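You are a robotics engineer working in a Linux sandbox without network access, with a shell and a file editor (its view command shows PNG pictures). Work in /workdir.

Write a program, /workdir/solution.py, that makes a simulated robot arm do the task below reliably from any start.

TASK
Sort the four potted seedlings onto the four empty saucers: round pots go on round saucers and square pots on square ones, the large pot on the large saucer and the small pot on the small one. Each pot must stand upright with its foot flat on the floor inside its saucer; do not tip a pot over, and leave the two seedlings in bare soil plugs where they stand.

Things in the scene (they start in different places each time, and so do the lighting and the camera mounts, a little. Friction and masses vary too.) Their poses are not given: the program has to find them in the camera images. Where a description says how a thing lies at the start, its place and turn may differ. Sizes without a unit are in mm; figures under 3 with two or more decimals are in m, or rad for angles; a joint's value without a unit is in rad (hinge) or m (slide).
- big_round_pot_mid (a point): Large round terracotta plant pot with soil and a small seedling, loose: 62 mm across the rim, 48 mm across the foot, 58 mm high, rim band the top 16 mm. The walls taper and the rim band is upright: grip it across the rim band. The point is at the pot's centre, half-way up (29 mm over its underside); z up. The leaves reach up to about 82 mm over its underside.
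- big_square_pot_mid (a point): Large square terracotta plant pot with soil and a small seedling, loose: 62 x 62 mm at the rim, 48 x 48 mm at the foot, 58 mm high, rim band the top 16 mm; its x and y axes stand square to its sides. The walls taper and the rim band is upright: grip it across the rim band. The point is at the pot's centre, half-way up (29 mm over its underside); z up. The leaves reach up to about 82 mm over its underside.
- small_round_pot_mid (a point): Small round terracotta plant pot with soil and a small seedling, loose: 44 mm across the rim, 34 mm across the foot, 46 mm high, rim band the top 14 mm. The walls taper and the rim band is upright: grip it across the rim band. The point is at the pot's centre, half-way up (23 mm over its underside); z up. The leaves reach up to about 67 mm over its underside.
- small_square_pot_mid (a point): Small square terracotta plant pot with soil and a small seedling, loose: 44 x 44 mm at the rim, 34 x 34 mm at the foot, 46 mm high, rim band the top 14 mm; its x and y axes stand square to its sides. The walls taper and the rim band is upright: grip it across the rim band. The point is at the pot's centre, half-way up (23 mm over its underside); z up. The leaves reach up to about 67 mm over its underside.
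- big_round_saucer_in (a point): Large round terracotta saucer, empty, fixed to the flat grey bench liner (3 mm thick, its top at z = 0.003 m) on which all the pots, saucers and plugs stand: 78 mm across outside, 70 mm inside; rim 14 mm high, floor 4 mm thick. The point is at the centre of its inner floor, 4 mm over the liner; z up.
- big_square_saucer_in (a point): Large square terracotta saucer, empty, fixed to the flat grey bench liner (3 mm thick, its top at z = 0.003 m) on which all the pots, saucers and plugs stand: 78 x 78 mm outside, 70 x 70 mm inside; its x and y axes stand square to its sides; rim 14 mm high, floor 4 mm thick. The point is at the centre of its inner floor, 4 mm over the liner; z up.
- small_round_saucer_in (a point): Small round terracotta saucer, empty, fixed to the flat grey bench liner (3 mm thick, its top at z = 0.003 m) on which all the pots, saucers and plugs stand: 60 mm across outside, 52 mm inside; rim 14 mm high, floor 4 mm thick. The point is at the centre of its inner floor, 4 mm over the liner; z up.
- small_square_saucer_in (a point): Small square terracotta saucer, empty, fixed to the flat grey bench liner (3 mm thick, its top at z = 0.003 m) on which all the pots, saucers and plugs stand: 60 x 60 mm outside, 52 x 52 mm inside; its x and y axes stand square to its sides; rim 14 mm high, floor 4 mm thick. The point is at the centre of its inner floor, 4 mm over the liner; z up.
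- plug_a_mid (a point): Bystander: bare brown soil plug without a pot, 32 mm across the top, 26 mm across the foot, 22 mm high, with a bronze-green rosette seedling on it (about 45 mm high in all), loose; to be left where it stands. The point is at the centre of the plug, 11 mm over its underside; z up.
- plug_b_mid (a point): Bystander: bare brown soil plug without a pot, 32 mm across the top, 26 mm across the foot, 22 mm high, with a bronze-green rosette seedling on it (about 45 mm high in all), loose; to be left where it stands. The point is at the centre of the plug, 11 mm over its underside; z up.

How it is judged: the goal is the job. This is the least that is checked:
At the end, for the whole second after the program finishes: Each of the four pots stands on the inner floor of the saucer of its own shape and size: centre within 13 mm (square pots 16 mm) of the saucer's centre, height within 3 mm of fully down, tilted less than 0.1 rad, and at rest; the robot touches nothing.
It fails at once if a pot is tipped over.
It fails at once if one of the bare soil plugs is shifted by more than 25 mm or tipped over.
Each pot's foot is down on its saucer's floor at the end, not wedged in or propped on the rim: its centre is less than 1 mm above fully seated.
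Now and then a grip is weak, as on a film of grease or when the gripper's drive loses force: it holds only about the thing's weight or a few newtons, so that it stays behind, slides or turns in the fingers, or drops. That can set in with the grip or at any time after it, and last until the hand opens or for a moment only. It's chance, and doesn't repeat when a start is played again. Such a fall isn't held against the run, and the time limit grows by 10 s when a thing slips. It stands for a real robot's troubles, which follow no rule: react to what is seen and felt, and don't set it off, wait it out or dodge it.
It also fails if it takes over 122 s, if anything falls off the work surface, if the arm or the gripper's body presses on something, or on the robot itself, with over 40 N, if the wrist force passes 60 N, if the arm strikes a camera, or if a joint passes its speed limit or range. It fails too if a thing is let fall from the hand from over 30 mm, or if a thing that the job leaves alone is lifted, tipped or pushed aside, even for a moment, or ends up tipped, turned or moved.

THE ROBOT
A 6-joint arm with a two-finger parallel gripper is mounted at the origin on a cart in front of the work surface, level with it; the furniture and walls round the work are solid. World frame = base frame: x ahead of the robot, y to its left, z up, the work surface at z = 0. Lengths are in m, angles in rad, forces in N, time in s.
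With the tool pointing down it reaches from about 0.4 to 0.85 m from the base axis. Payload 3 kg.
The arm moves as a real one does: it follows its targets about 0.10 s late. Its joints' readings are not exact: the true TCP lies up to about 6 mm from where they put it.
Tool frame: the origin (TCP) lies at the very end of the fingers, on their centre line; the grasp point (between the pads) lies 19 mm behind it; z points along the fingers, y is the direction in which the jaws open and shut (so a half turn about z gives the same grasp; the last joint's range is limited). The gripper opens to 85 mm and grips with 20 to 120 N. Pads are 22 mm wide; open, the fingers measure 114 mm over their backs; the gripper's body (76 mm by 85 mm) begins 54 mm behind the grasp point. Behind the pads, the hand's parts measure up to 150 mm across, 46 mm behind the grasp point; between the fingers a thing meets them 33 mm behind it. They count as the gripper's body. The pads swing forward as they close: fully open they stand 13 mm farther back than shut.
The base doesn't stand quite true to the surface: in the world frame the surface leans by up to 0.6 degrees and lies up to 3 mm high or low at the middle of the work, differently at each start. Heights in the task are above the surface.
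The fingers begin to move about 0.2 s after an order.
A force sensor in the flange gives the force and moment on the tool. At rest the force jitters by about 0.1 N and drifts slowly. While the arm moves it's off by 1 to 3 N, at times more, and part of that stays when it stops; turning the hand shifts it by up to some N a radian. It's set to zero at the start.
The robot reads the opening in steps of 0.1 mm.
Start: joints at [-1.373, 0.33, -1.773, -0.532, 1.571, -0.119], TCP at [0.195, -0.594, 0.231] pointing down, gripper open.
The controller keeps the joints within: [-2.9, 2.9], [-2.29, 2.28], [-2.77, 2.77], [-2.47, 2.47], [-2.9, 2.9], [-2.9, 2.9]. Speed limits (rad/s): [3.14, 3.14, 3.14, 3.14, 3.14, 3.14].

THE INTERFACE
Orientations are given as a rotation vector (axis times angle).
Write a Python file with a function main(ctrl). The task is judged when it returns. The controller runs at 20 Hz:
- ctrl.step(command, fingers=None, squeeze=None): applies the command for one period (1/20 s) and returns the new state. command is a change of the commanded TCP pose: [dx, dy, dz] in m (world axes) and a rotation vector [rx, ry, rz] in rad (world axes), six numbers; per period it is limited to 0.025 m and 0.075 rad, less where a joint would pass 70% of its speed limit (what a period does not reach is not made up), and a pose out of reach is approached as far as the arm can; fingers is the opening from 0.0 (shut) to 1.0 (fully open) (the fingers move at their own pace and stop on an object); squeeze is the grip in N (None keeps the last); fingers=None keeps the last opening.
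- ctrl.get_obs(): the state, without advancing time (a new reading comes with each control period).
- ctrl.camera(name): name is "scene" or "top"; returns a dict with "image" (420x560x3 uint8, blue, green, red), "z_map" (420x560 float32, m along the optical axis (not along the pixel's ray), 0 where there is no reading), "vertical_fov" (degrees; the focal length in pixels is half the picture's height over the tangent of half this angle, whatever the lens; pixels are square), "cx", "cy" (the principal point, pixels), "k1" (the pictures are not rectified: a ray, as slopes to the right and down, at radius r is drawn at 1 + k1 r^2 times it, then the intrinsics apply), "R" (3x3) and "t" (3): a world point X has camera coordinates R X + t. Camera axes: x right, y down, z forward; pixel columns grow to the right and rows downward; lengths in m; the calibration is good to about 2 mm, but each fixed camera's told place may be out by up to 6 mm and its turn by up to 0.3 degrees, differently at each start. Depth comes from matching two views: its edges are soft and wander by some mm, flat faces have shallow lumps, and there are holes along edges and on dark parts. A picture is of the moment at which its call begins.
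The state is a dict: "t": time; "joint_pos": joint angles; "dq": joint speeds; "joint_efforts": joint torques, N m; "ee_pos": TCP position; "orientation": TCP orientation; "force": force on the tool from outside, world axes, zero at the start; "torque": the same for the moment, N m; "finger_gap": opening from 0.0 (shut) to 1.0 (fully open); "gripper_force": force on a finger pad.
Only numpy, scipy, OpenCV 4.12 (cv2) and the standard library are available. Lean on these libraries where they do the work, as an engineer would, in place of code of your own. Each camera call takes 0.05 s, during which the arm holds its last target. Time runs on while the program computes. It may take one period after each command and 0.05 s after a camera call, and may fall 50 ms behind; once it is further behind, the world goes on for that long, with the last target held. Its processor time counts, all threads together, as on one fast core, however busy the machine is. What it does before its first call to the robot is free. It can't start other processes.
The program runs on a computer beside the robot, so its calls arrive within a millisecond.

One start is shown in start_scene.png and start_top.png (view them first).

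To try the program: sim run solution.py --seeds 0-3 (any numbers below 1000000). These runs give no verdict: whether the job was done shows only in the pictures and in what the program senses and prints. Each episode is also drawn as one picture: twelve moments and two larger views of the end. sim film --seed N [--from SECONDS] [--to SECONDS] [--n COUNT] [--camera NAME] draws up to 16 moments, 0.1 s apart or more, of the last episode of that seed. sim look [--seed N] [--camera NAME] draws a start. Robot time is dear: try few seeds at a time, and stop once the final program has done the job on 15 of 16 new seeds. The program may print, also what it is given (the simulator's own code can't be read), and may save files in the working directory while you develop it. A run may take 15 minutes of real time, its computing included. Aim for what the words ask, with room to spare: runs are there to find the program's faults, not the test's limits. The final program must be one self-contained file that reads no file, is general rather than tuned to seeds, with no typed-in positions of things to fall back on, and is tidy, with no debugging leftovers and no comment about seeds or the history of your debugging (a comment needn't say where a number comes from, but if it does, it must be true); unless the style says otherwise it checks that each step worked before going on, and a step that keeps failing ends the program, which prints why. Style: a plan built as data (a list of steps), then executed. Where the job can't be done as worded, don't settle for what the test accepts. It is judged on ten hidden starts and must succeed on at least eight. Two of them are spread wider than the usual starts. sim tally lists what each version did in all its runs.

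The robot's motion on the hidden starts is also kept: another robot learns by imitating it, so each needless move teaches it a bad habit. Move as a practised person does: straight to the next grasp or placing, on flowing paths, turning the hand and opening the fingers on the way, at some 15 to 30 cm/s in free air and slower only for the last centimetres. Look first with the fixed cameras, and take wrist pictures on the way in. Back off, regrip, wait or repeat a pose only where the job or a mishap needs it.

View /workdir/start_scene.png

View /workdir/start_top.png

```bash
cd /workdir; ls -la; sim --help; sim run --help; sim look --help; sim film --help; nproc; python3 -c "import numpy,scipy,cv2;print(numpy.__version__,scipy.__version__,cv2.__version__)"
```

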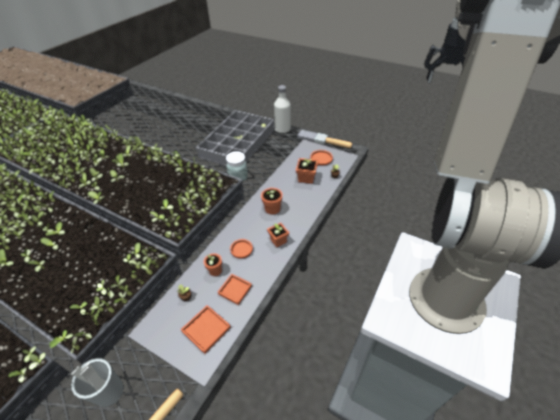

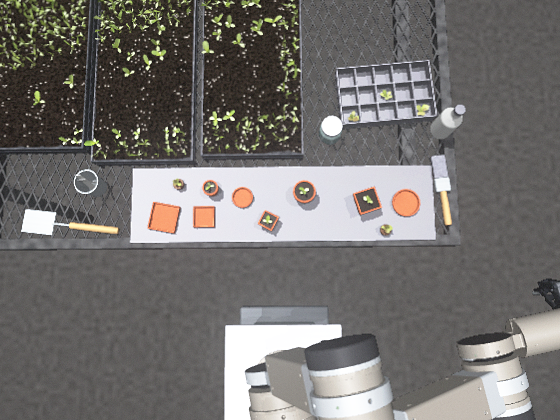

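```text
total 736
drwxr-xr-x  3 agent agent   4096 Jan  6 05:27 .
drwxr-xr-x 23 root  root    4096 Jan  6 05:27 ..
drwxr-xr-x  2 agent agent   4096 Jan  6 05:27 pics
-rw-r--r--  1 agent agent 319419 Jan  1  1970 start_scene.png
-rw-r--r--  1 agent agent 421767 Jan  1  1970 start_top.png
usage: sim [-h] {run,look,film,tally} ...

positional arguments:
  {run,look,film,tally}

options:
  -h, --help            show this help message and exit
usage: sim run [-h] [--seeds SEEDS] [--film] program

positional arguments:
  program

options:
  -h, --help     show this help message and exit
  --seeds SEEDS
  --film
usage: sim look [-h] [--seed SEED] [--camera CAMERA]

options:
  -h, --help       show this help message and exit
  --seed SEED
  --camera CAMERA
usage: sim film [-h] [--seed SEED] [--from START] [--to STOP] [--n N]
                [--camera CAMERA]

options:
  -h, --help       show this help message and exit
  --seed SEED
  --from START
  --to STOP
  --n N
  --camera CAMERA
4
2.3.5 1.16.1 4.12.0
```

```bash
cd /workdir; mkdir -p data; cat > grab.py <<'E'
import numpy as np, pickle, os
def main(ctrl):
    o=ctrl.get_obs(); print(o)
    d={'obs':o,'top':[],'scene':[]}
    for i in range(3):
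        for n in ('top','scene'):
            d[n].append(ctrl.camera(n))
    for n in ('top','scene'):
        print(n,{k:v for k,v in d[n][0].items() if k not in('image','z_map')})
    k=len(os.listdir('/workdir/data'))
    pickle.dump(d,open('/workdir/data/d%d_%d.pkl'%(k,os.getpid()),'wb'))
    print(ctrl.get_obs()['t'], dir(ctrl))
E
time sim run grab.py --seeds 0-3; ls data pics
```

```text
seed 0: ran (1.6 s)
  peaks (forces smoothed over 0.04 s; joint_speed as a share of its limit): {'wrist_N': 0.03, 'joint_speed': 0.0}
  printed:
    {'t': 0.0, 'joint_pos': array([-1.37297302,  0.330384  , -1.77327774, -0.53167153,  1.57080018,
           -0.11900464]), 'dq': array([ 0.00086801, -0.00045012, -0.00162992, -0.00082468, -0.00130982,
           -0.00018412]), 'joint_efforts': array([-4.23333958e-02, -4.91922922e+01,  2.80694257e+01, -5.67001102e+00,
           -8.64053656e-03,  1.56358280e-02]), 'ee_pos': array([ 0.19466289, -0.59366074,  0.23073099]), 'orientation': array([-2.54340486e+00,  1.84271159e+00,  1.37281849e-03]), 'force': array([0., 0., 0.]), 'torque': array([-3.78508045e-05, -5.32572912e-04,  3.22158893e-04]), 'gripper_force': 0.0, 'finger_gap': 1.000046838407494}
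    top {'vertical_fov': 47.07334234048406, 'cx': 279.1976662934599, 'cy': 208.129436269999, 'k1': -0.008287634643025121, 'R': array([[ 0.00263184, -0.99999049, -0.0034768 ],
           [-0.98984763, -0.00211103, -0.14211691],
           [ 0.14210821,  0.00381553, -0.98984377]]), 't': array([0.01139176, 0.47324755, 1.30602357])}
    scene {'vertical_fov': 63.79567767227027, 'cx': 282.0146390809357, 'cy': 214.7124002250113, 'k1': -0.0059399292630614355, 'R': array([[-0.87048824, -0.49179137, -0.0197856 ],
           [-0.3504293 ,  0.64749782, -0.67671699],
           [ 0.3456147 , -0.58214073, -0.73597734]]), 't': array([0.37262782, 0.20255344, 0.7783654 ])}
    0.3 ['PlanningError', '__class__', '__delattr__', '__dict__', '__dir__', '__doc__', '__eq__', '__format__', '__ge__', '__getattribute__', '__getstate__', '__gt__', '__hash__', '__init__', '__init_subclass__', '__le__', '__lt__', '__module__', '__ne__', '__new__', '__reduce__', '__reduce_ex__', '__repr__', '__setattr__', '__sizeof__', '__str__', '__subclasshook__', '__weakref__', 'camera', 'get_obs', 'step']
seed 1: ran (1.6 s)
  peaks (forces smoothed over 0.04 s; joint_speed as a share of its limit): {'wrist_N': 0.02, 'joint_speed': 0.0}
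  printed:
    {'t': 0.0, 'joint_pos': array([-1.37316362,  0.33038617, -1.77327989, -0.53167398,  1.57079926,
           -0.11899865]), 'dq': array([-0.00025021,  0.00037995, -0.00151492, -0.00033205,  0.00194964,
            0.00148373]), 'joint_efforts': array([ 3.52164922e-01, -4.93817201e+01,  2.29680389e+01, -5.65957641e+00,
            4.34632607e-02,  3.64655845e-02]), 'ee_pos': array([ 0.19454945, -0.59369751,  0.23072912]), 'orientation': array([-2.54322315e+00,  1.84296120e+00,  1.37584323e-03]), 'force': array([0., 0., 0.]), 'torque': array([0.00617282, 0.00411498, 0.00232599]), 'gripper_force': 0.0, 'finger_gap': 1.000046838407494}
    top {'vertical_fov': 47.07334234048406, 'cx': 279.1976662934599, 'cy': 208.129436269999, 'k1': -0.008287634643025121, 'R': array([[-0.01914831, -0.99980364,  0.00510163],
           [-0.9937848 ,  0.01847289, -0.10977489],
           [ 0.1096591 , -0.00717193, -0.99394338]]), 't': array([0.00374013, 0.440289  , 1.31371338])}
    scene {'vertical_fov': 63.79567767227027, 'cx': 282.0146390809357, 'cy': 214.7124002250113, 'k1': -0.0059399292630614355, 'R': array([[-0.83772861, -0.5460775 ,  0.00318365],
           [-0.40433219,  0.61633977, -0.675752  ],
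           [ 0.36705076, -0.56738404, -0.73712217]]), 't': array([0.41027762, 0.21877478, 0.77333461])}
    0.3 ['PlanningError', '__class__', '__delattr__', '__dict__', '__dir__', '__doc__', '__eq__', '__format__', '__ge__', '__getattribute__', '__getstate__', '__gt__', '__hash__', '__init__', '__init_subclass__', '__le__', '__lt__', '__module__', '__ne__', '__new__', '__reduce__', '__reduce_ex__', '__repr__', '__setattr__', '__sizeof__', '__str__', '__subclasshook__', '__weakref__', 'camera', 'get_obs', 'step']
seed 2: ran (1.6 s)
  peaks (forces smoothed over 0.04 s; joint_speed as a share of its limit): {'wrist_N': 0.02, 'joint_speed': 0.0}
  printed:
    {'t': 0.0, 'joint_pos': array([-1.3729162 ,  0.33038596, -1.7732794 , -0.53167161,  1.57079891,
           -0.11899735]), 'dq': array([-0.00064652, -0.00076293,  0.00094133,  0.00069158,  0.00116041,
           -0.00151871]), 'joint_efforts': array([-1.32577918e-01, -4.92463317e+01,  2.30078999e+01, -5.67184274e+00,
           -7.17600403e-03, -2.82167196e-02]), 'ee_pos': array([ 0.1946962 , -0.59364904,  0.23072895]), 'orientation': array([-2.54344931e+00,  1.84264776e+00,  1.37830523e-03]), 'force': array([0., 0., 0.]), 'torque': array([-9.47598348e-05,  8.96776304e-04,  6.76253139e-04]), 'gripper_force': 0.0, 'finger_gap': 1.000046838407494}
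    top {'vertical_fov': 47.07334234048406, 'cx': 279.1976662934599, 'cy': 208.129436269999, 'k1': -0.008287634643025121, 'R': array([[-0.02917966, -0.99947818, -0.01385318],
           [-0.98970325,  0.03083161, -0.13977439],
           [ 0.14012857,  0.00963197, -0.99008647]]), 't': array([0.01408046, 0.45683803, 1.32982221])}
    scene {'vertical_fov': 63.79567767227027, 'cx': 282.0146390809357, 'cy': 214.7124002250113, 'k1': -0.0059399292630614355, 'R': array([[-0.84669321, -0.532064  , -0.00430243],
           [-0.39100685,  0.62766711, -0.67316241],
           [ 0.36086598, -0.56827977, -0.73948215]]), 't': array([0.37305228, 0.21721773, 0.7773506 ])}
    0.3 ['PlanningError', '__class__', '__delattr__', '__dict__', '__dir__', '__doc__', '__eq__', '__format__', '__ge__', '__getattribute__', '__getstate__', '__gt__', '__hash__', '__init__', '__init_subclass__', '__le__', '__lt__', '__module__', '__ne__', '__new__', '__reduce__', '__reduce_ex__', '__repr__', '__setattr__', '__sizeof__', '__str__', '__subclasshook__', '__weakref__', 'camera', 'get_obs', 'step']
seed 3: ran (1.6 s)
  peaks (forces smoothed over 0.04 s; joint_speed as a share of its limit): {'wrist_N': 0.02, 'joint_speed': 0.0}
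  printed:
    {'t': 0.0, 'joint_pos': array([-1.37283155,  0.3303861 , -1.77328058, -0.53167203,  1.57080585,
           -0.11899987]), 'dq': array([-7.01129885e-04,  1.15732681e-03,  4.30510753e-04,  9.63682617e-04,
            1.37190582e-05, -5.03989184e-04]), 'joint_efforts': array([-2.47596097e+00, -3.76065030e+01,  2.29345044e+01, -5.62200037e+00,
            4.44395731e-03, -5.61874925e-03]), 'ee_pos': array([ 0.19474792, -0.59363188,  0.23072836]), 'orientation': array([-2.54352503e+00,  1.84253358e+00,  1.37200196e-03]), 'force': array([0., 0., 0.]), 'torque': array([-0.00485952,  0.00076113,  0.00370454]), 'gripper_force': 0.0, 'finger_gap': 1.000046838407494}
    top {'vertical_fov': 47.07334234048406, 'cx': 279.1976662934599, 'cy': 208.129436269999, 'k1': -0.008287634643025121, 'R': array([[-0.01236669, -0.99989749, -0.00721561],
           [-0.99075708,  0.01322786, -0.1350016 ],
           [ 0.13508321,  0.00547939, -0.99081911]]), 't': array([0.00562421, 0.45311362, 1.32333438])}
    scene {'vertical_fov': 63.79567767227027, 'cx': 282.0146390809357, 'cy': 214.7124002250113, 'k1': -0.0059399292630614355, 'R': array([[-0.83598399, -0.54872503,  0.00562233],
           [-0.40656127,  0.61245079, -0.67794688],
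           [ 0.36856302, -0.56903855, -0.7350894 ]]), 't': array([0.38406942, 0.22124607, 0.77895647])}
    0.3 ['PlanningError', '__class__', '__delattr__', '__dict__', '__dir__', '__doc__', '__eq__', '__format__', '__ge__', '__getattribute__', '__getstate__', '__gt__', '__hash__', '__init__', '__init_subclass__', '__le__', '__lt__', '__module__', '__ne__', '__new__', '__reduce__', '__reduce_ex__', '__repr__', '__setattr__', '__sizeof__', '__str__', '__subclasshook__', '__weakref__', 'camera', 'get_obs', 'step']
4 run
data:
d0_870.pkl
d1_868.pkl
d2_869.pkl
d3_867.pkl

pics:

real	0m9.833s
user	0m0.023s
sys	0m0.012s
```

```bash
cd /workdir; cat > v.py <<'E'
import pickle,glob,numpy as np,cv2
def cloud(c):
    z=c['z_map'];h,w=z.shape;f=h/2/np.tan(np.radians(c['vertical_fov'])/2)
    u,v=np.meshgrid(np.arange(w),np.arange(h))
    x=(u-c['cx'])/f;y=(v-c['cy'])/f
    s=1+c['k1']*(x*x+y*y);x/=s;y/=s
    return (np.dstack([x*z,y*z,z])-c['t'])@c['R']
if __name__=='__main__':
  rows=[];rs=[]
  for fn in sorted(glob.glob('data/*.pkl'))[:4]:
    d=pickle.load(open(fn,'rb'));c=d['top'][0];P=cloud(c)
    print(fn,-c['R'].T@c['t'],-d['scene'][0]['R'].T@d['scene'][0]['t'])
    for n in('top','scene'):
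        a,b=d[n][0]['z_map'],d[n][1]['z_map'];m=(a>0)&(b>0);print(np.median(abs(a-b)[m]),np.abs(d[n][0]['image'].astype(int)-d[n][1]['image']).mean())
    hm=cv2.applyColorMap(np.clip((P[...,2]+.01)/.09*255,0,255).astype('u1'),cv2.COLORMAP_TURBO);hm[c['z_map']==0]=0
    rows.append(np.vstack([cv2.resize(i[145:255,110:470],None,fx=4,fy=4,interpolation=cv2.INTER_NEAREST) for i in(c['image'],hm)]))
    c=d['scene'][0];P=cloud(c)
    hm=cv2.applyColorMap(np.clip((P[...,2]+.01)/.09*255,0,255).astype('u1'),cv2.COLORMAP_TURBO);hm[c['z_map']==0]=0
    rs.append(np.hstack([cv2.resize(i[120:400,120:380],None,fx=3,fy=3,interpolation=cv2.INTER_NEAREST) for i in(c['image'],hm)]))
  cv2.imwrite('a.png',np.vstack(rows[:2]));cv2.imwrite('b.png',np.vstack(rows[2:]));cv2.imwrite('c.png',np.vstack(rs[:2]))
E
python3 v.py; ls run* pics; find . -newer grab.py -type f
```

View /workdir/a.png

View /workdir/c.png

```text
data/d0_870.pkl [0.2935635  0.00502785 1.35407032] [0.14830592 0.5279815  0.71657341]
0.0043549538 2.344420351473923
0.0029179156 0.6280300453514739
data/d1_868.pkl [ 0.27023483 -0.00762115  1.37239664] [0.12393142 0.51850244 0.72043636]
0.004362583 2.252842970521542
0.002946496 0.6714597505668934
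data/d2_869.pkl [0.28281631 0.00740752 1.36005538] [0.12633427 0.50522043 0.71730332]
0.0044350624 2.2867899659863946
0.002934575 0.7109041950113378
data/d3_867.pkl [ 0.26619887 -0.01282075  1.38068828] [0.12027507 0.50389988 0.72266474]
0.004396558 2.3237457482993196
0.0029630065 0.7057610544217687
pics:
./v.py
./a.png
./c.png
./data/d1_868.pkl
./data/d2_869.pkl
./data/d3_867.pkl
./data/d0_870.pkl
./b.png
ls: cannot access 'run*': No such file or directory
```

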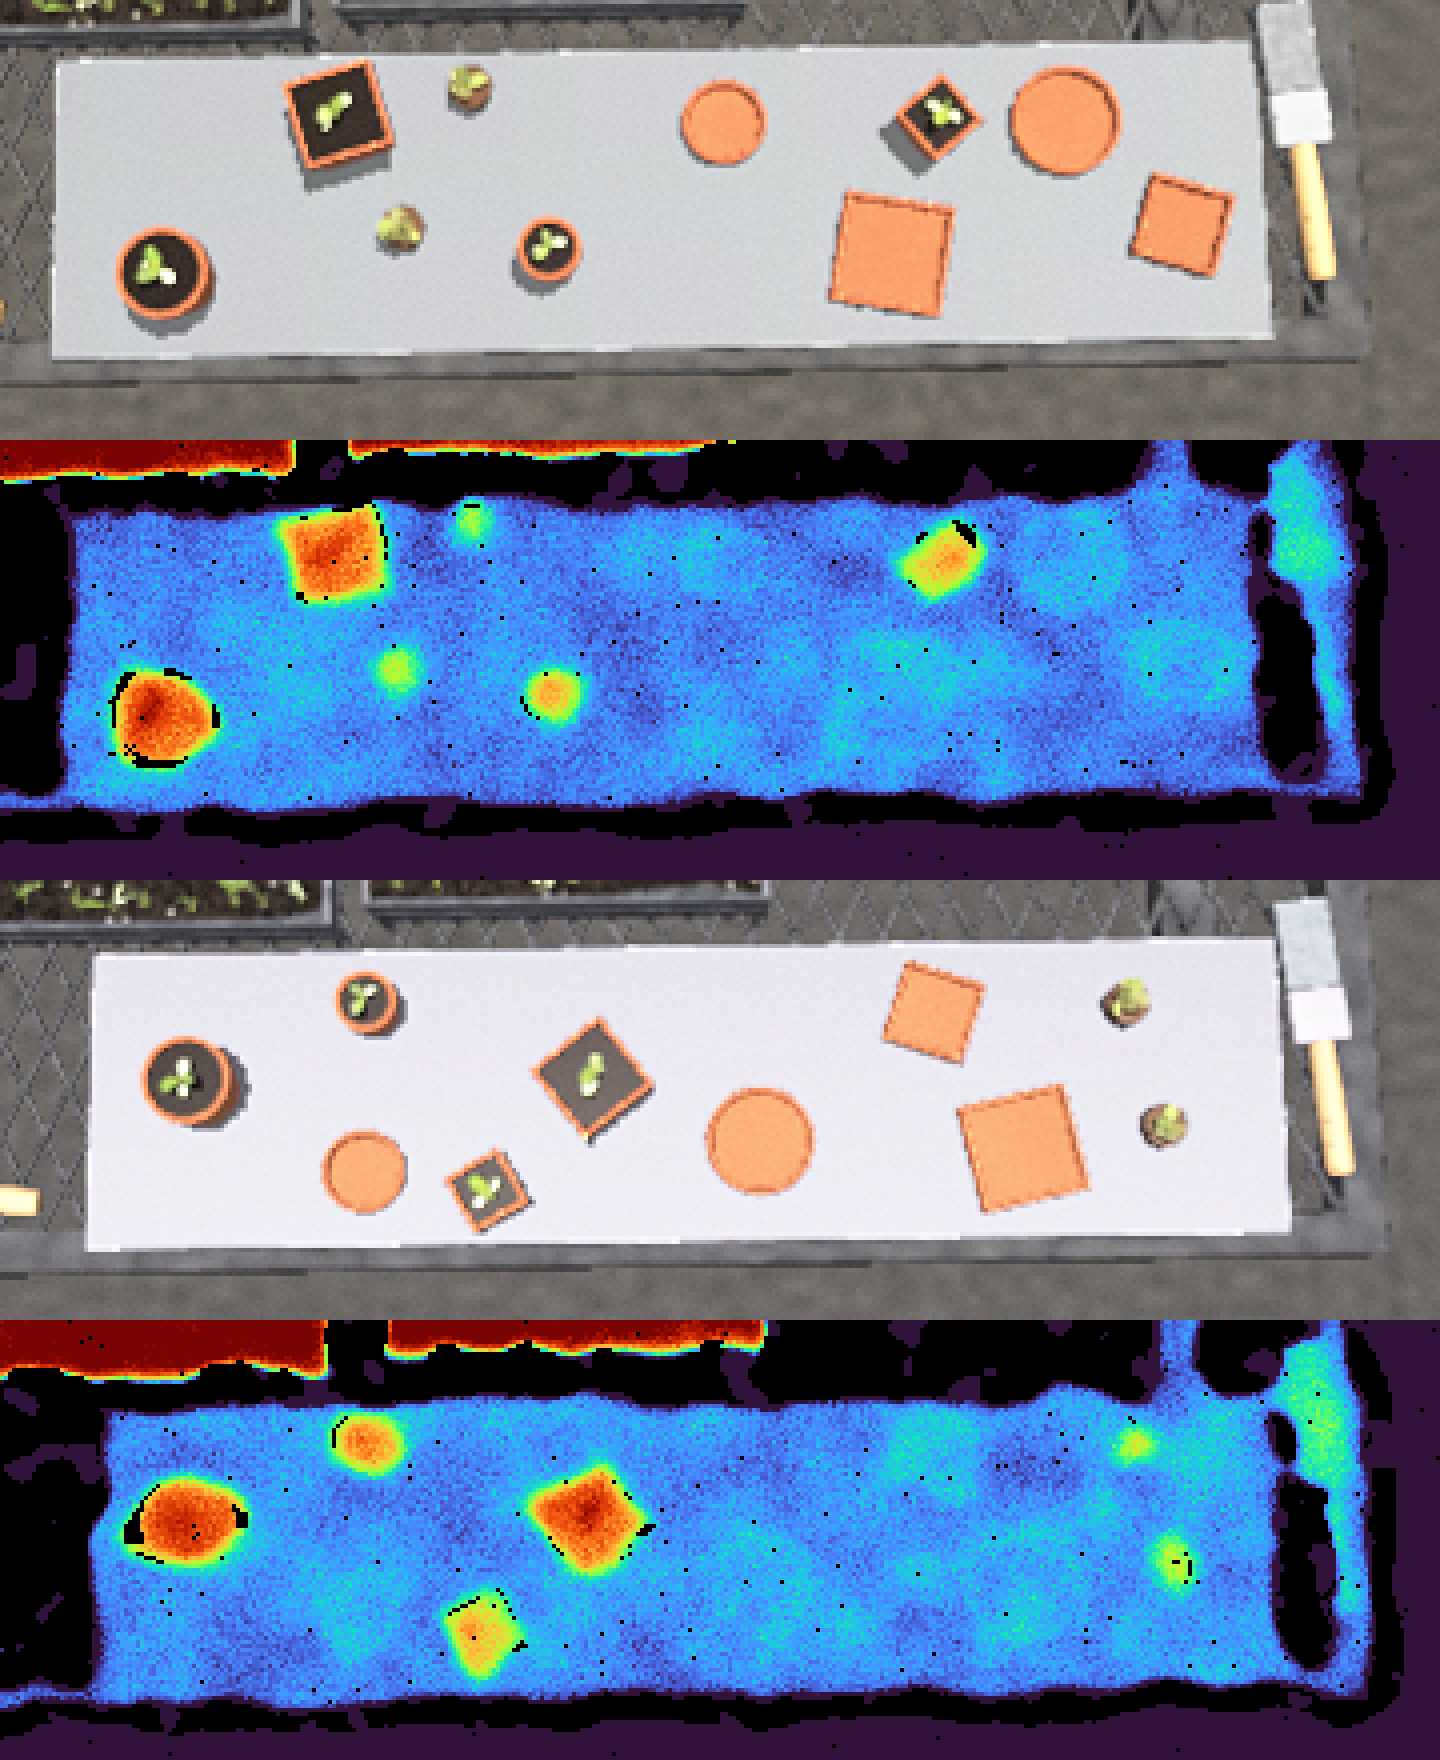

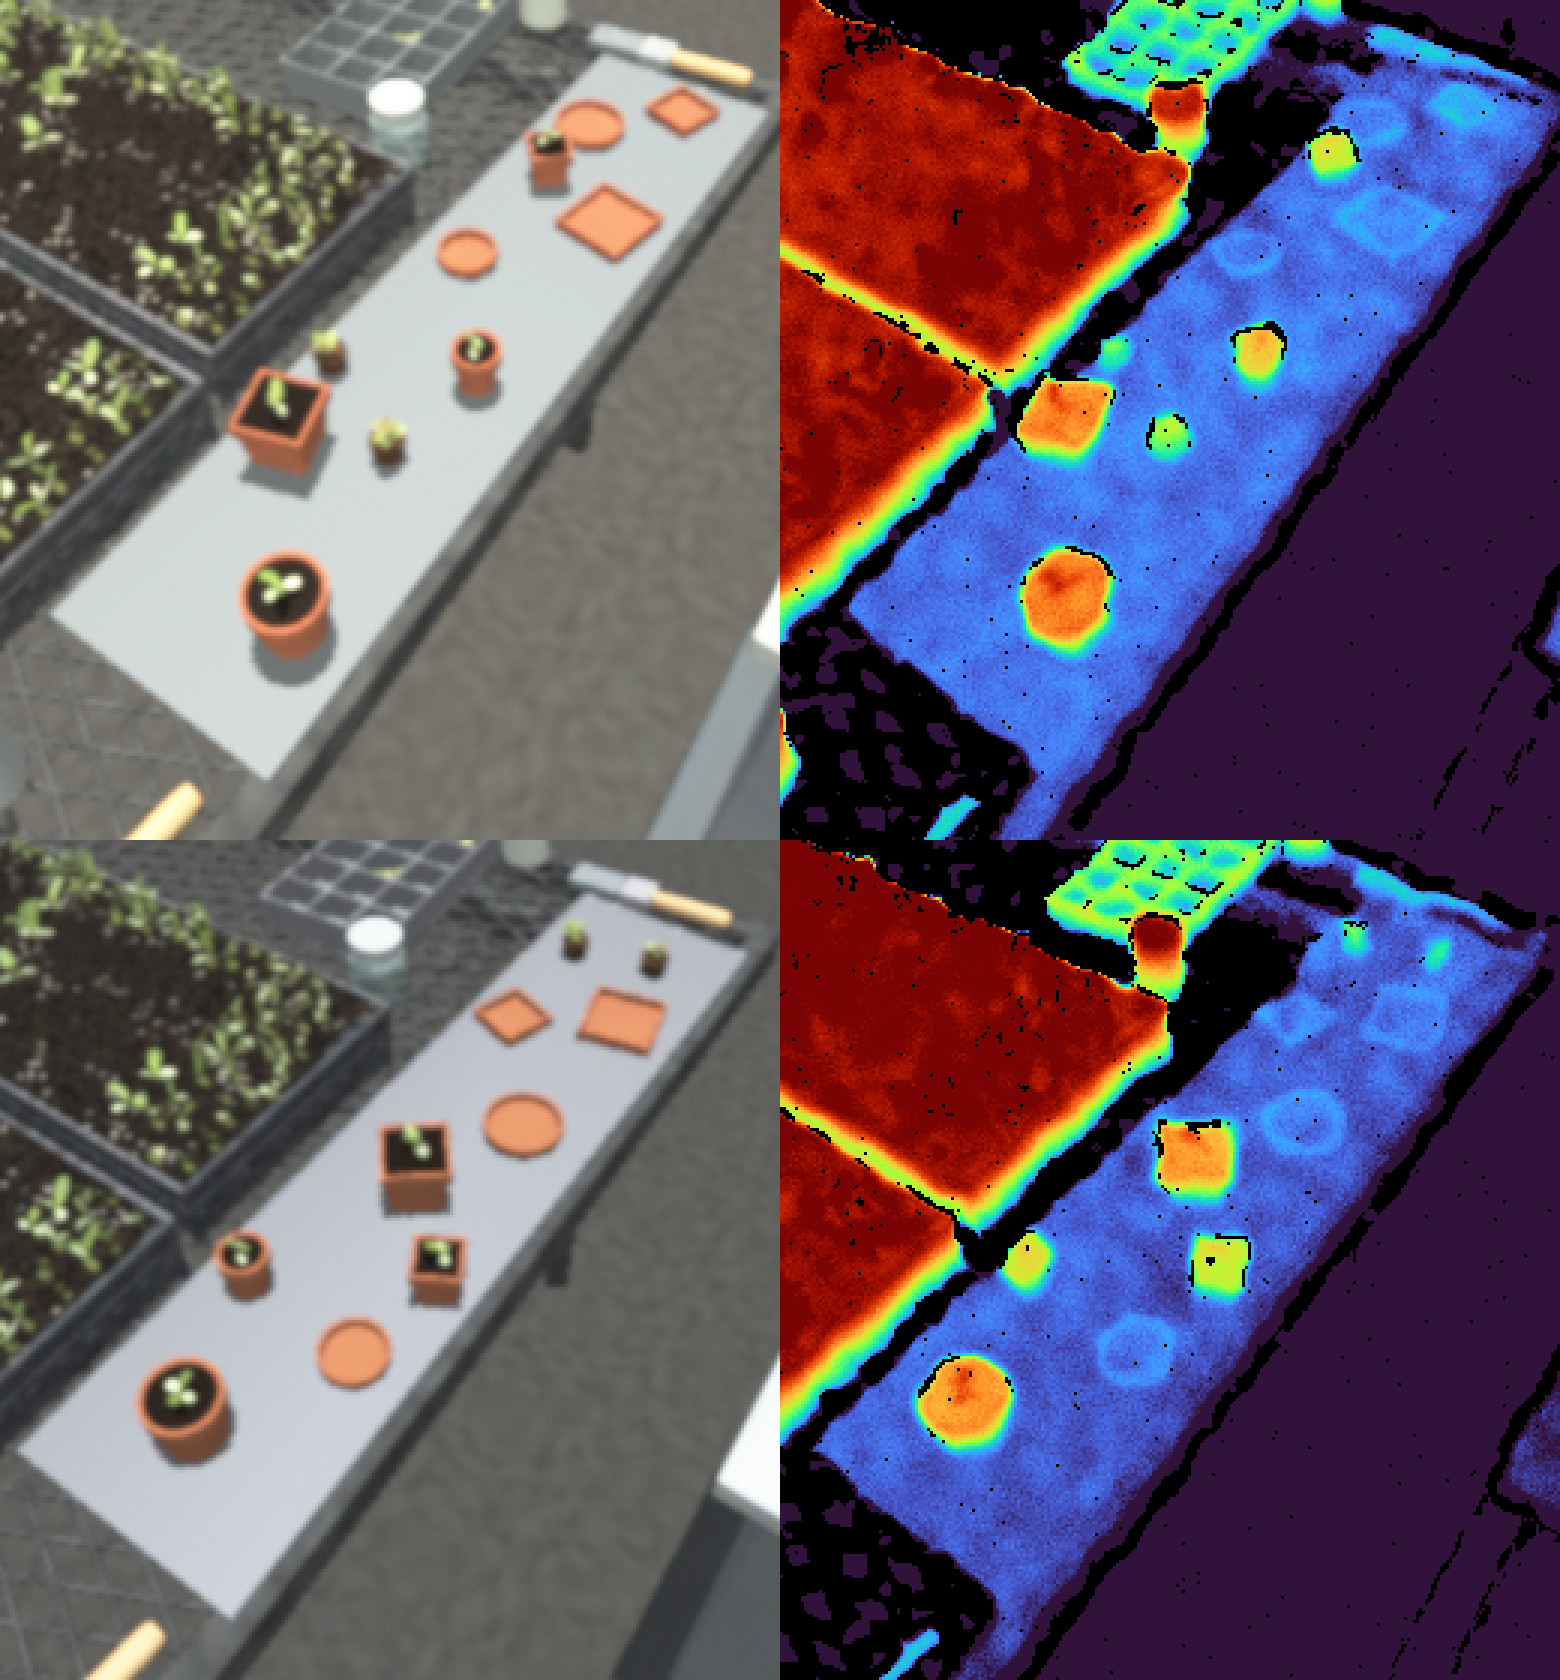

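```bash
cd /workdir; cat > p1.py <<'E'
"""Sort four potted seedlings onto their saucers."""
import itertools
from dataclasses import dataclass, field, replace

import cv2
import numpy as np
from scipy import ndimage
from scipy.optimize import least_squares
from scipy.spatial.transform import Rotation

cv2.setNumThreads(1)

DT = 0.05
LINER_TOP = 0.003
SAUCER_FLOOR = 0.004
UP = np.array([0.0, 0.0, 1.0])


class Failure(Exception):
    """The job cannot go on; the message says why."""


def turn(yaw):
    c, s = np.cos(yaw), np.sin(yaw)
    return np.array([[c, -s, 0.0], [s, c, 0.0], [0.0, 0.0, 1.0]])


def wrap(angle, period):
    return (angle + period / 2) % period - period / 2


# ---------------------------------------------------------------- things

@dataclass(frozen=True)
class Shape:
    name: str
    square: bool
    width: float
    foot: float
    height: float
    band: float = 0.0
    leaves: float = 0.0

    def ring(self, width, z):
        n, radius = (4, width / np.sqrt(2)) if self.square else (24, width / 2)
        a = (np.arange(n) + 0.5) * 2 * np.pi / n
        return np.c_[radius * np.cos(a), radius * np.sin(a), np.full(n, z)]

    def parts(self):
        """Corner points of the convex pieces, with the origin under the foot."""
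        neck = self.height - self.band
        if not self.band:
            return [np.r_[self.ring(self.foot, 0), self.ring(self.width, self.height)]]
        return [np.r_[self.ring(self.width, neck), self.ring(self.width, self.height)],
                np.r_[self.ring(self.foot, 0), self.ring(self.width - 0.004, neck)]]


POTS = [Shape("large round pot", False, 0.062, 0.048, 0.058, 0.016, 0.082),
        Shape("large square pot", True, 0.062, 0.048, 0.058, 0.016, 0.082),
        Shape("small round pot", False, 0.044, 0.034, 0.046, 0.014, 0.067),
        Shape("small square pot", True, 0.044, 0.034, 0.046, 0.014, 0.067)]
SAUCERS = [Shape("large round saucer", False, 0.078, 0.078, 0.014),
           Shape("large square saucer", True, 0.078, 0.078, 0.014),
           Shape("small round saucer", False, 0.060, 0.060, 0.014),
           Shape("small square saucer", True, 0.060, 0.060, 0.014)]
PLUG = Shape("soil plug", False, 0.046, 0.046, 0.045)


@dataclass
class Thing:
    shape: Shape
    pos: np.ndarray
    rot: np.ndarray = field(default_factory=lambda: np.eye(3))

    @property
    def yaw(self):
        return np.arctan2(self.rot[1, 0], self.rot[0, 0])

    @property
    def centre(self):
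        return self.pos + self.rot[:, 2] * self.shape.height / 2

    def parts(self):
        return [p @ self.rot.T + self.pos for p in self.shape.parts()]


# ---------------------------------------------------------------- pictures

class View:
    """One picture with its camera model; `fix` is a small turn and shift of the camera."""

    def __init__(self, shot, fix=np.zeros(6)):
        self.image, self.depth = shot["image"], shot["z_map"]
        self.f = self.image.shape[0] / 2 / np.tan(np.radians(shot["vertical_fov"]) / 2)
        self.c, self.k1 = np.array([shot["cx"], shot["cy"]]), shot["k1"]
        self.told = np.array(shot["R"]), -np.array(shot["R"]).T @ shot["t"]
        self.adjust(fix)
        self.red = self.image[..., 2].astype(np.float32) - self.image[..., 1]

    def adjust(self, fix):
        self.R = self.told[0] @ cv2.Rodrigues(np.array(fix[:3]))[0]
        self.eye = self.told[1] + fix[3:]

    def project(self, points):
        p = (points - self.eye) @ self.R.T
        s = p[..., :2] / p[..., 2:]
        return s * (1 + self.k1 * (s * s).sum(-1, keepdims=True)) * self.f + self.c

    def rays(self, pixels):
        s = (pixels - self.c) / self.f
        s = s / (1 + self.k1 * (s * s).sum(-1, keepdims=True))
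        return np.concatenate([s, np.ones_like(s[..., :1])], -1) @ self.R

    def at_height(self, pixels, z):
        rays = self.rays(pixels)
        return self.eye + rays * (z - self.eye[2]) / rays[..., 2:]

    def points(self, mask):
        """World points of the masked pixels that have a depth reading."""
        v, u = np.nonzero(mask & (self.depth > 0))
        return self.eye + self.rays(np.c_[u, v]) * self.depth[v, u, None]

    def clay(self):
        """Mask of the terracotta-coloured pixels."""
        hue, sat, val = cv2.split(cv2.cvtColor(self.image, cv2.COLOR_BGR2HSV))
        return ((hue <= 14) | (hue >= 172)) & (sat > 70) & (self.red > 30)

    def cover(self, solids, grow=0):
        """Mask of the pixels that the convex solids cover."""
        mask = np.zeros(self.depth.shape, np.uint8)
        for solid in solids:
            hull = cv2.convexHull(np.round(self.project(solid) * 16).astype(np.int32))
            cv2.fillConvexPoly(mask, hull, 1, shift=4)
        return cv2.dilate(mask, np.ones((2 * grow + 1,) * 2, np.uint8)) > 0


def sample(picture, pixels):
    pixels = pixels.astype(np.float32)
    return cv2.remap(picture, pixels[..., 0], pixels[..., 1], cv2.INTER_LINEAR)


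def outline(view, thing, spacing=1.5):
    """World points along a thing's silhouette, and their outward normals in the picture."""
    parts = thing.parts()
    hulls = []
    for part in parts:
        px = view.project(part)
        order = cv2.convexHull(px.astype(np.float32), returnPoints=False)[:, 0]
        side = np.roll(px[order], -1, 0) - px[order]
        length = np.linalg.norm(side, axis=1) + 1e-9
        hulls.append((part[order], px[order], length, side[:, ::-1] * [1, -1] / length[:, None]))
    points, normals = [], []
    for k, (corners, _, length, normal) in enumerate(hulls):
        ends = np.cumsum(length)
        s = np.arange(spacing / 2, ends[-1], spacing)
        i = np.searchsorted(ends, s)
        share = ((ends[i] - s) / length[i])[:, None]
        p = corners[i] * share + np.roll(corners, -1, 0)[i] * (1 - share)
        keep = np.ones(len(p), bool)
        for _, px, _, n in hulls[:k] + hulls[k + 1:]:
            keep &= (view.project(p) @ n.T - (px * n).sum(1)).max(1) > 0
        points.append(p[keep])
        normals.append(normal[i][keep])
    return np.concatenate(points), np.concatenate(normals)


def edges(view, thing, hidden, reach):
    """Silhouette points, normals and how far (pixels) the clay's edge lies outside each."""
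    points, normals = outline(view, thing)
    px = view.project(points)
    free = sample(hidden.view(np.uint8), px[None])[0] == 0
    points, normals, px = points[free], normals[free], px[free]
    if not len(px):
        return points, normals, np.zeros(0), 0
    steps = np.arange(-reach - 1, reach + 1.01, 0.25)
    profile = sample(view.red, px[:, None] + normals[:, None] * steps[:, None])
    profile = np.maximum(profile, 0)
    fall = (profile[:, :-8] - profile[:, 8:]) * (profile[:, 8:] < 0.6 * profile[:, :-8])
    peak = fall.max(1, keepdims=True)
    near = np.abs(steps[4:-4] - steps[4:-4][fall.argmax(1)][:, None]) <= 1
    weight = np.maximum(fall - 0.6 * peak, 0) * near + 1e-9
    offset = weight @ steps[4:-4] / weight.sum(1)
    found = peak[:, 0] > 18
    return points[found], normals[found], offset[found], len(px)


def fit(views, thing, freedom, hidden, reaches=(3, 2, 1.5)):
    """Fit a thing's silhouette to the pictures.

    `freedom` holds the columns of the allowed motions (shift, then turn about the centre), each
    scaled to its expected size.  Returns the thing, and how many silhouette points agree and were in sight.
    """
    state = np.zeros(freedom.shape[1])
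    start, swell = thing, np.zeros(len(views))
    for reach in reaches:
        rows, offsets, in_sight = [], [], 0
        for k, (view, mask) in enumerate(zip(views, hidden)):
            points, normals, offset, count = edges(view, thing, mask, reach)
            moves = freedom[:3].T[:, None] + np.cross(freedom[3:].T[:, None], points - thing.centre)
            flow = (view.project(points + 1e-3 * moves) - view.project(points)) * 1e3
            blur = np.zeros((len(points), len(views)))
            blur[:, k] = 0.15
            rows.append(np.c_[(flow * normals).sum(-1).T, blur])
            offsets.append(offset)
            in_sight += count
        J = np.concatenate(rows)
        target = np.concatenate(offsets) + J[:, :len(state)] @ state
        x = np.r_[state, swell]
        for scale in (reach, reach / 2, 0.6, 0.4):
            w = 1 / (1 + ((target - J @ x) / scale) ** 2) / 0.5 ** 2
            x = np.linalg.solve((J.T * w) @ J + np.eye(len(x)), (J.T * w) @ target)
        state, swell = x[:len(state)], x[len(state):]
        motion = freedom @ state
        rot = cv2.Rodrigues(motion[3:])[0] @ start.rot
        thing = Thing(start.shape, start.centre + motion[:3] - rot[:, 2] * start.shape.height / 2, rot)
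    return thing, int((np.abs(target - J @ x) < 0.8).sum()), in_sight


ON_BENCH = np.diag([0.01, 0.01, 0, 0, 0, 0.2])[:, [0, 1, 5]]


def find_liner(view):
    """Outline (x, y) of the liner: the largest bright grey patch at bench height."""
    _, sat, val = cv2.split(cv2.cvtColor(view.image, cv2.COLOR_BGR2HSV))
    level = np.zeros(sat.shape, bool)
    level[view.depth > 0] = np.abs(view.points(view.depth > 0)[:, 2] - LINER_TOP) < 0.025
    bright = 0.8 * np.percentile(val[level], 75)
    patch = cv2.morphologyEx((level & (sat < 60) & (val > bright)).view(np.uint8), cv2.MORPH_OPEN, np.ones((5, 5)))
    labels, count = ndimage.label(patch)
    if not count:
        raise Failure("the bench liner is not in sight")
    v, u = np.nonzero(labels == 1 + np.bincount(labels.ravel())[1:].argmax())
    hull = cv2.convexHull(np.c_[u, v])[:, 0]
    return view.at_height(hull.astype(float), LINER_TOP)


class Grid:
    """A raster over the liner and its surroundings."""

    def __init__(self, liner, margin, cell):
        self.origin, self.cell = liner[:, :2].min(0) - margin, cell
        self.shape = tuple(((liner[:, :2].max(0) + margin - self.origin) / cell).astype(int))
        self.xy = self.origin + cell * np.moveaxis(np.indices(self.shape), 0, -1)

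    def flatten(self, view, picture, z):
        """The picture as it lies in the plane at height z."""
        return sample(picture, view.project(np.dstack([self.xy, np.full(self.shape, z)])))


def match(view, grid, shape, z):
    """Score maps, one for each turn, of a pot's rim or a saucer's top seen from above."""
    clay = grid.flatten(view, view.clay().astype(np.float32), z + shape.height)
    half = int((shape.width * 0.71 + 0.008) / grid.cell)
    xy = np.moveaxis(np.indices((2 * half + 1,) * 2) - half, 0, -1) * grid.cell
    yaws = np.radians(np.arange(0, 90, 10) if shape.square else [0])
    scores = []
    for yaw in yaws:
        out = np.linalg.norm(xy @ turn(yaw)[:2, :2], np.inf if shape.square else 2, axis=-1) - shape.width / 2
        zones = [((out > -0.004) & (out < 0), 1.0), ((out > 0.002) & (out < 0.008), -0.5)]
        if shape.band:
            zones.append((out < -0.007, -1.0))
        else:
            zones = [(zones[0][0], 0.5), (out < -0.004, 0.5), (zones[1][0], -1.0)]
        kernel = sum(zone * weight / zone.sum() for zone, weight in zones)
        scores.append(cv2.filter2D(clay, -1, kernel.astype(np.float32)))
    return np.array(scores), yaws


def detect(view, grid, shapes, z=LINER_TOP):
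    """The best place of each shape, the surest first, no two in the same place."""
    maps = {shape: match(view, grid, shape, z) for shape in shapes}
    found = {}
    while maps:
        shape = max(maps, key=lambda s: maps[s][0].max())
        scores, yaws = maps.pop(shape)
        k, i, j = np.unravel_index(scores.argmax(), scores.shape)
        found[shape] = Thing(shape, np.r_[grid.xy[i, j], z], turn(yaws[k])), scores[k, i, j]
        taken = np.linalg.norm(grid.xy - grid.xy[i, j], axis=-1) < shape.width / 2 + 0.01
        for other, _ in maps.values():
            other[:, taken] = -1
    return found
E
cat > t1.py <<'E'
from p1 import *
import pickle,glob,time
ims=[]
for fn in sorted(glob.glob('data/*.pkl'))[:4]:
    d=pickle.load(open(fn,'rb'));t=time.process_time()
    top,sc=View(d['top'][0]),View(d['scene'][0])
    L=find_liner(top);g=Grid(L,.05,.002);print(L.min(0),L.max(0),time.process_time()-t)
    F=detect(top,g,POTS+SAUCERS);print(time.process_time()-t)
    big=[cv2.resize(v.image,None,fx=5,fy=5,interpolation=cv2.INTER_CUBIC) for v in(top,sc)]
    for s,(th,score) in F.items():
        r=[]
        for v,b in zip((top,sc),big):
            hid=v.cover([p for o,_ in F.values() if o.shape!=s for p in o.parts()],1)
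            t=time.process_time()
            a,n,m=fit([v],th,ON_BENCH,[hid],(6,3,2,1.5) if v is sc else (3,2,1.5));r.append((a,n,m));t=time.process_time()-t
            for p in v.project(outline(v,a)[0]):cv2.circle(b,tuple(np.round((p+.5)*5-.5).astype(int)),1,(255,0,0),-1)
        print('%20s %.2f'%(s.name,score),r[0][0].pos.round(4),((r[1][0].pos-r[0][0].pos)*1e3).round(1),np.degrees(r[1][0].yaw-r[0][0].yaw).round(1),r[0][1:],r[1][1:],round(t,4))
    for v in(top,sc):
        m=v.cover([L],0)&~v.cover([p for o,_ in F.values() for p in o.parts()],6);m=cv2.erode(m.view('u1'),np.ones((7,7)))>0
        P=v.points(m);P=P[abs(P[:,2]-np.median(P[:,2]))<.012];print('plane',np.linalg.lstsq(np.c_[P[:,0]-.5,P[:,1],np.ones(len(P))],P[:,2],rcond=None)[0].round(4))
    ims.append(big)
cv2.imwrite('a.png',np.vstack([i[0][750:1250,550:2300] for i in ims]));cv2.imwrite('c.png',ims[0][1][600:1900,600:1900])
E
python3 t1.py
```

View /workdir/c.png

```text
[ 0.37576789 -0.41983032  0.003     ] [0.58893092 0.4296175  0.003     ] 0.0667082750000001
0.5364010429999999
  small round saucer 0.94 [ 0.5355 -0.0387  0.003 ] [ 6.1 -4.5  0. ] -5.3 (45, 45) (41, 41) 0.0022
 small square saucer 0.94 [ 0.4568 -0.3602  0.003 ] [ 6.6 -2.4  0. ] 0.2 (59, 59) (44, 44) 0.0018
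 large square saucer 0.94 [ 0.4397 -0.1544  0.003 ] [ 6.6 -4.4  0. ] 0.3 (75, 75) (64, 64) 0.002
  large round saucer 0.93 [ 0.5326 -0.2809  0.003 ] [ 6.2 -1.4  0. ] -2.6 (59, 59) (36, 36) 0.0017
     large round pot 0.88 [0.4311 0.3455 0.003 ] [ 5.5 -6.4  0. ] 2.9 (48, 51) (71, 72) 0.0029
     small round pot 0.88 [0.4437 0.0839 0.003 ] [ 5.9 -4.9  0. ] -3.7 (34, 34) (43, 43) 0.0023
    small square pot 0.84 [ 0.5306 -0.1862  0.003 ] [ 5.4 -1.6  0. ] -0.2 (44, 44) (32, 35) 0.0022
    large square pot 0.79 [0.5382 0.2265 0.003 ] [ 5.5 -5.2  0. ] 1.0 (62, 62) (66, 76) 0.0024
plane [-0.0118  0.0023  0.005 ]
plane [-0.0044 -0.0013  0.003 ]
[ 0.37918919 -0.43344388  0.003     ] [0.59331001 0.42376133 0.003     ] 0.05578091900000004
0.529881316
 small square saucer 0.92 [ 0.5426 -0.1844  0.003 ] [3.3 3.1 0. ] -0.4 (57, 57) (47, 47) 0.0018
  small round saucer 0.90 [0.4324 0.2246 0.003 ] [2.9 4.9 0. ] 2.4 (45, 45) (54, 54) 0.0017
 large square saucer 0.89 [ 0.4428 -0.2448  0.003 ] [2.5 3.9 0. ] 0.2 (74, 74) (59, 59) 0.0017
  large round saucer 0.87 [ 0.4504 -0.058   0.003 ] [3.3 3.9 0. ] 1.8 (58, 58) (54, 54) 0.0019
     large round pot 0.82 [0.4927 0.3405 0.003 ] [1.7 5.7 0. ] 0.0 (47, 49) (70, 70) 0.0026
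     small round pot 0.79 [0.5491 0.219  0.003 ] [2.7 4.7 0. ] 1.8 (35, 35) (46, 46) 0.0024
    small square pot 0.79 [0.4142 0.1336 0.003 ] [1.7 6.2 0. ] -0.4 (43, 43) (50, 54) 0.0024
    large square pot 0.76 [0.4907 0.0593 0.003 ] [2.2 5.6 0. ] -0.3 (59, 61) (64, 70) 0.0025
plane [ 0.0048 -0.0043  0.0068]
plane [ 0.0086 -0.0017 -0.0002]
[ 0.38214978 -0.42733814  0.003     ] [0.59680571 0.42846325 0.003     ] 0.07145390099999993
0.5337093739999998
  small round saucer 0.95 [0.5126 0.3151 0.003 ] [-5.6 -6.   0. ] 4.2 (46, 46) (58, 58) 0.002
 large square saucer 0.93 [ 0.5005 -0.3391  0.003 ] [-9.4 -0.7  0. ] -0.1 (75, 75) (53, 54) 0.0022
  large round saucer 0.93 [ 0.5245 -0.0533  0.003 ] [-8.4 -3.6  0. ] 3.1 (58, 58) (41, 41) 0.0018
    small square pot 0.92 [ 0.547  -0.1576  0.003 ] [-8.1 -3.7  0. ] 1.2 (43, 43) (39, 44) 0.0023
     large round pot 0.90 [0.4554 0.1276 0.003 ] [-7.6 -5.4  0. ] 2.5 (48, 48) (54, 56) 0.0026
 small square saucer 0.90 [ 0.4504 -0.2235  0.003 ] [-8.1 -2.5  0. ] 0.6 (58, 58) (48, 48) 0.0018
    large square pot 0.89 [0.446  0.0323 0.003 ] [-7.8 -4.8  0. ] 0.2 (60, 61) (59, 61) 0.0026
     small round pot 0.84 [0.5508 0.2418 0.003 ] [-7.1 -5.6  0. ] -5.6 (34, 34) (48, 48) 0.0025
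plane [-0.0004  0.004   0.0089]
plane [-0.0022  0.0102  0.007 ]
[ 0.3842607  -0.42410933  0.003     ] [0.59527702 0.42936034 0.003     ] 0.05182843900000034
0.5216469080000001
 large square saucer 0.92 [ 0.5438 -0.3558  0.003 ] [-10.3  16.4   0. ] 0.0 (73, 73) (45, 45) 0.0022
  large round saucer 0.91 [ 0.4928 -0.0812  0.003 ] [-8.7  8.3  0. ] 1.2 (57, 57) (53, 53) 0.0019
 small square saucer 0.91 [ 0.4495 -0.2373  0.003 ] [-9.9 13.2  0. ] -0.5 (57, 57) (47, 47) 0.0017
  small round saucer 0.89 [0.4556 0.0134 0.003 ] [-8.3  6.8  0. ] 4.0 (42, 44) (40, 42) 0.0017
     large round pot 0.88 [0.4685 0.0991 0.003 ] [-8.7  5.9  0. ] -5.7 (47, 47) (57, 58) 0.0025
     small round pot 0.85 [ 0.5576 -0.2562  0.003 ] [-10.2  12.5   0. ] 4.5 (35, 36) (29, 30) 0.0025
    small square pot 0.85 [ 0.4463 -0.3916  0.003 ] [-8.7 15.5  0. ] 6.2 (45, 45) (35, 41) 0.0024
    large square pot 0.76 [0.5378 0.3806 0.003 ] [-9.6  1.2  0. ] -0.1 (59, 63) (87, 90) 0.0026
plane [-0.0058  0.0099  0.0087]
plane [-0.0019  0.011  -0.002 ]
```

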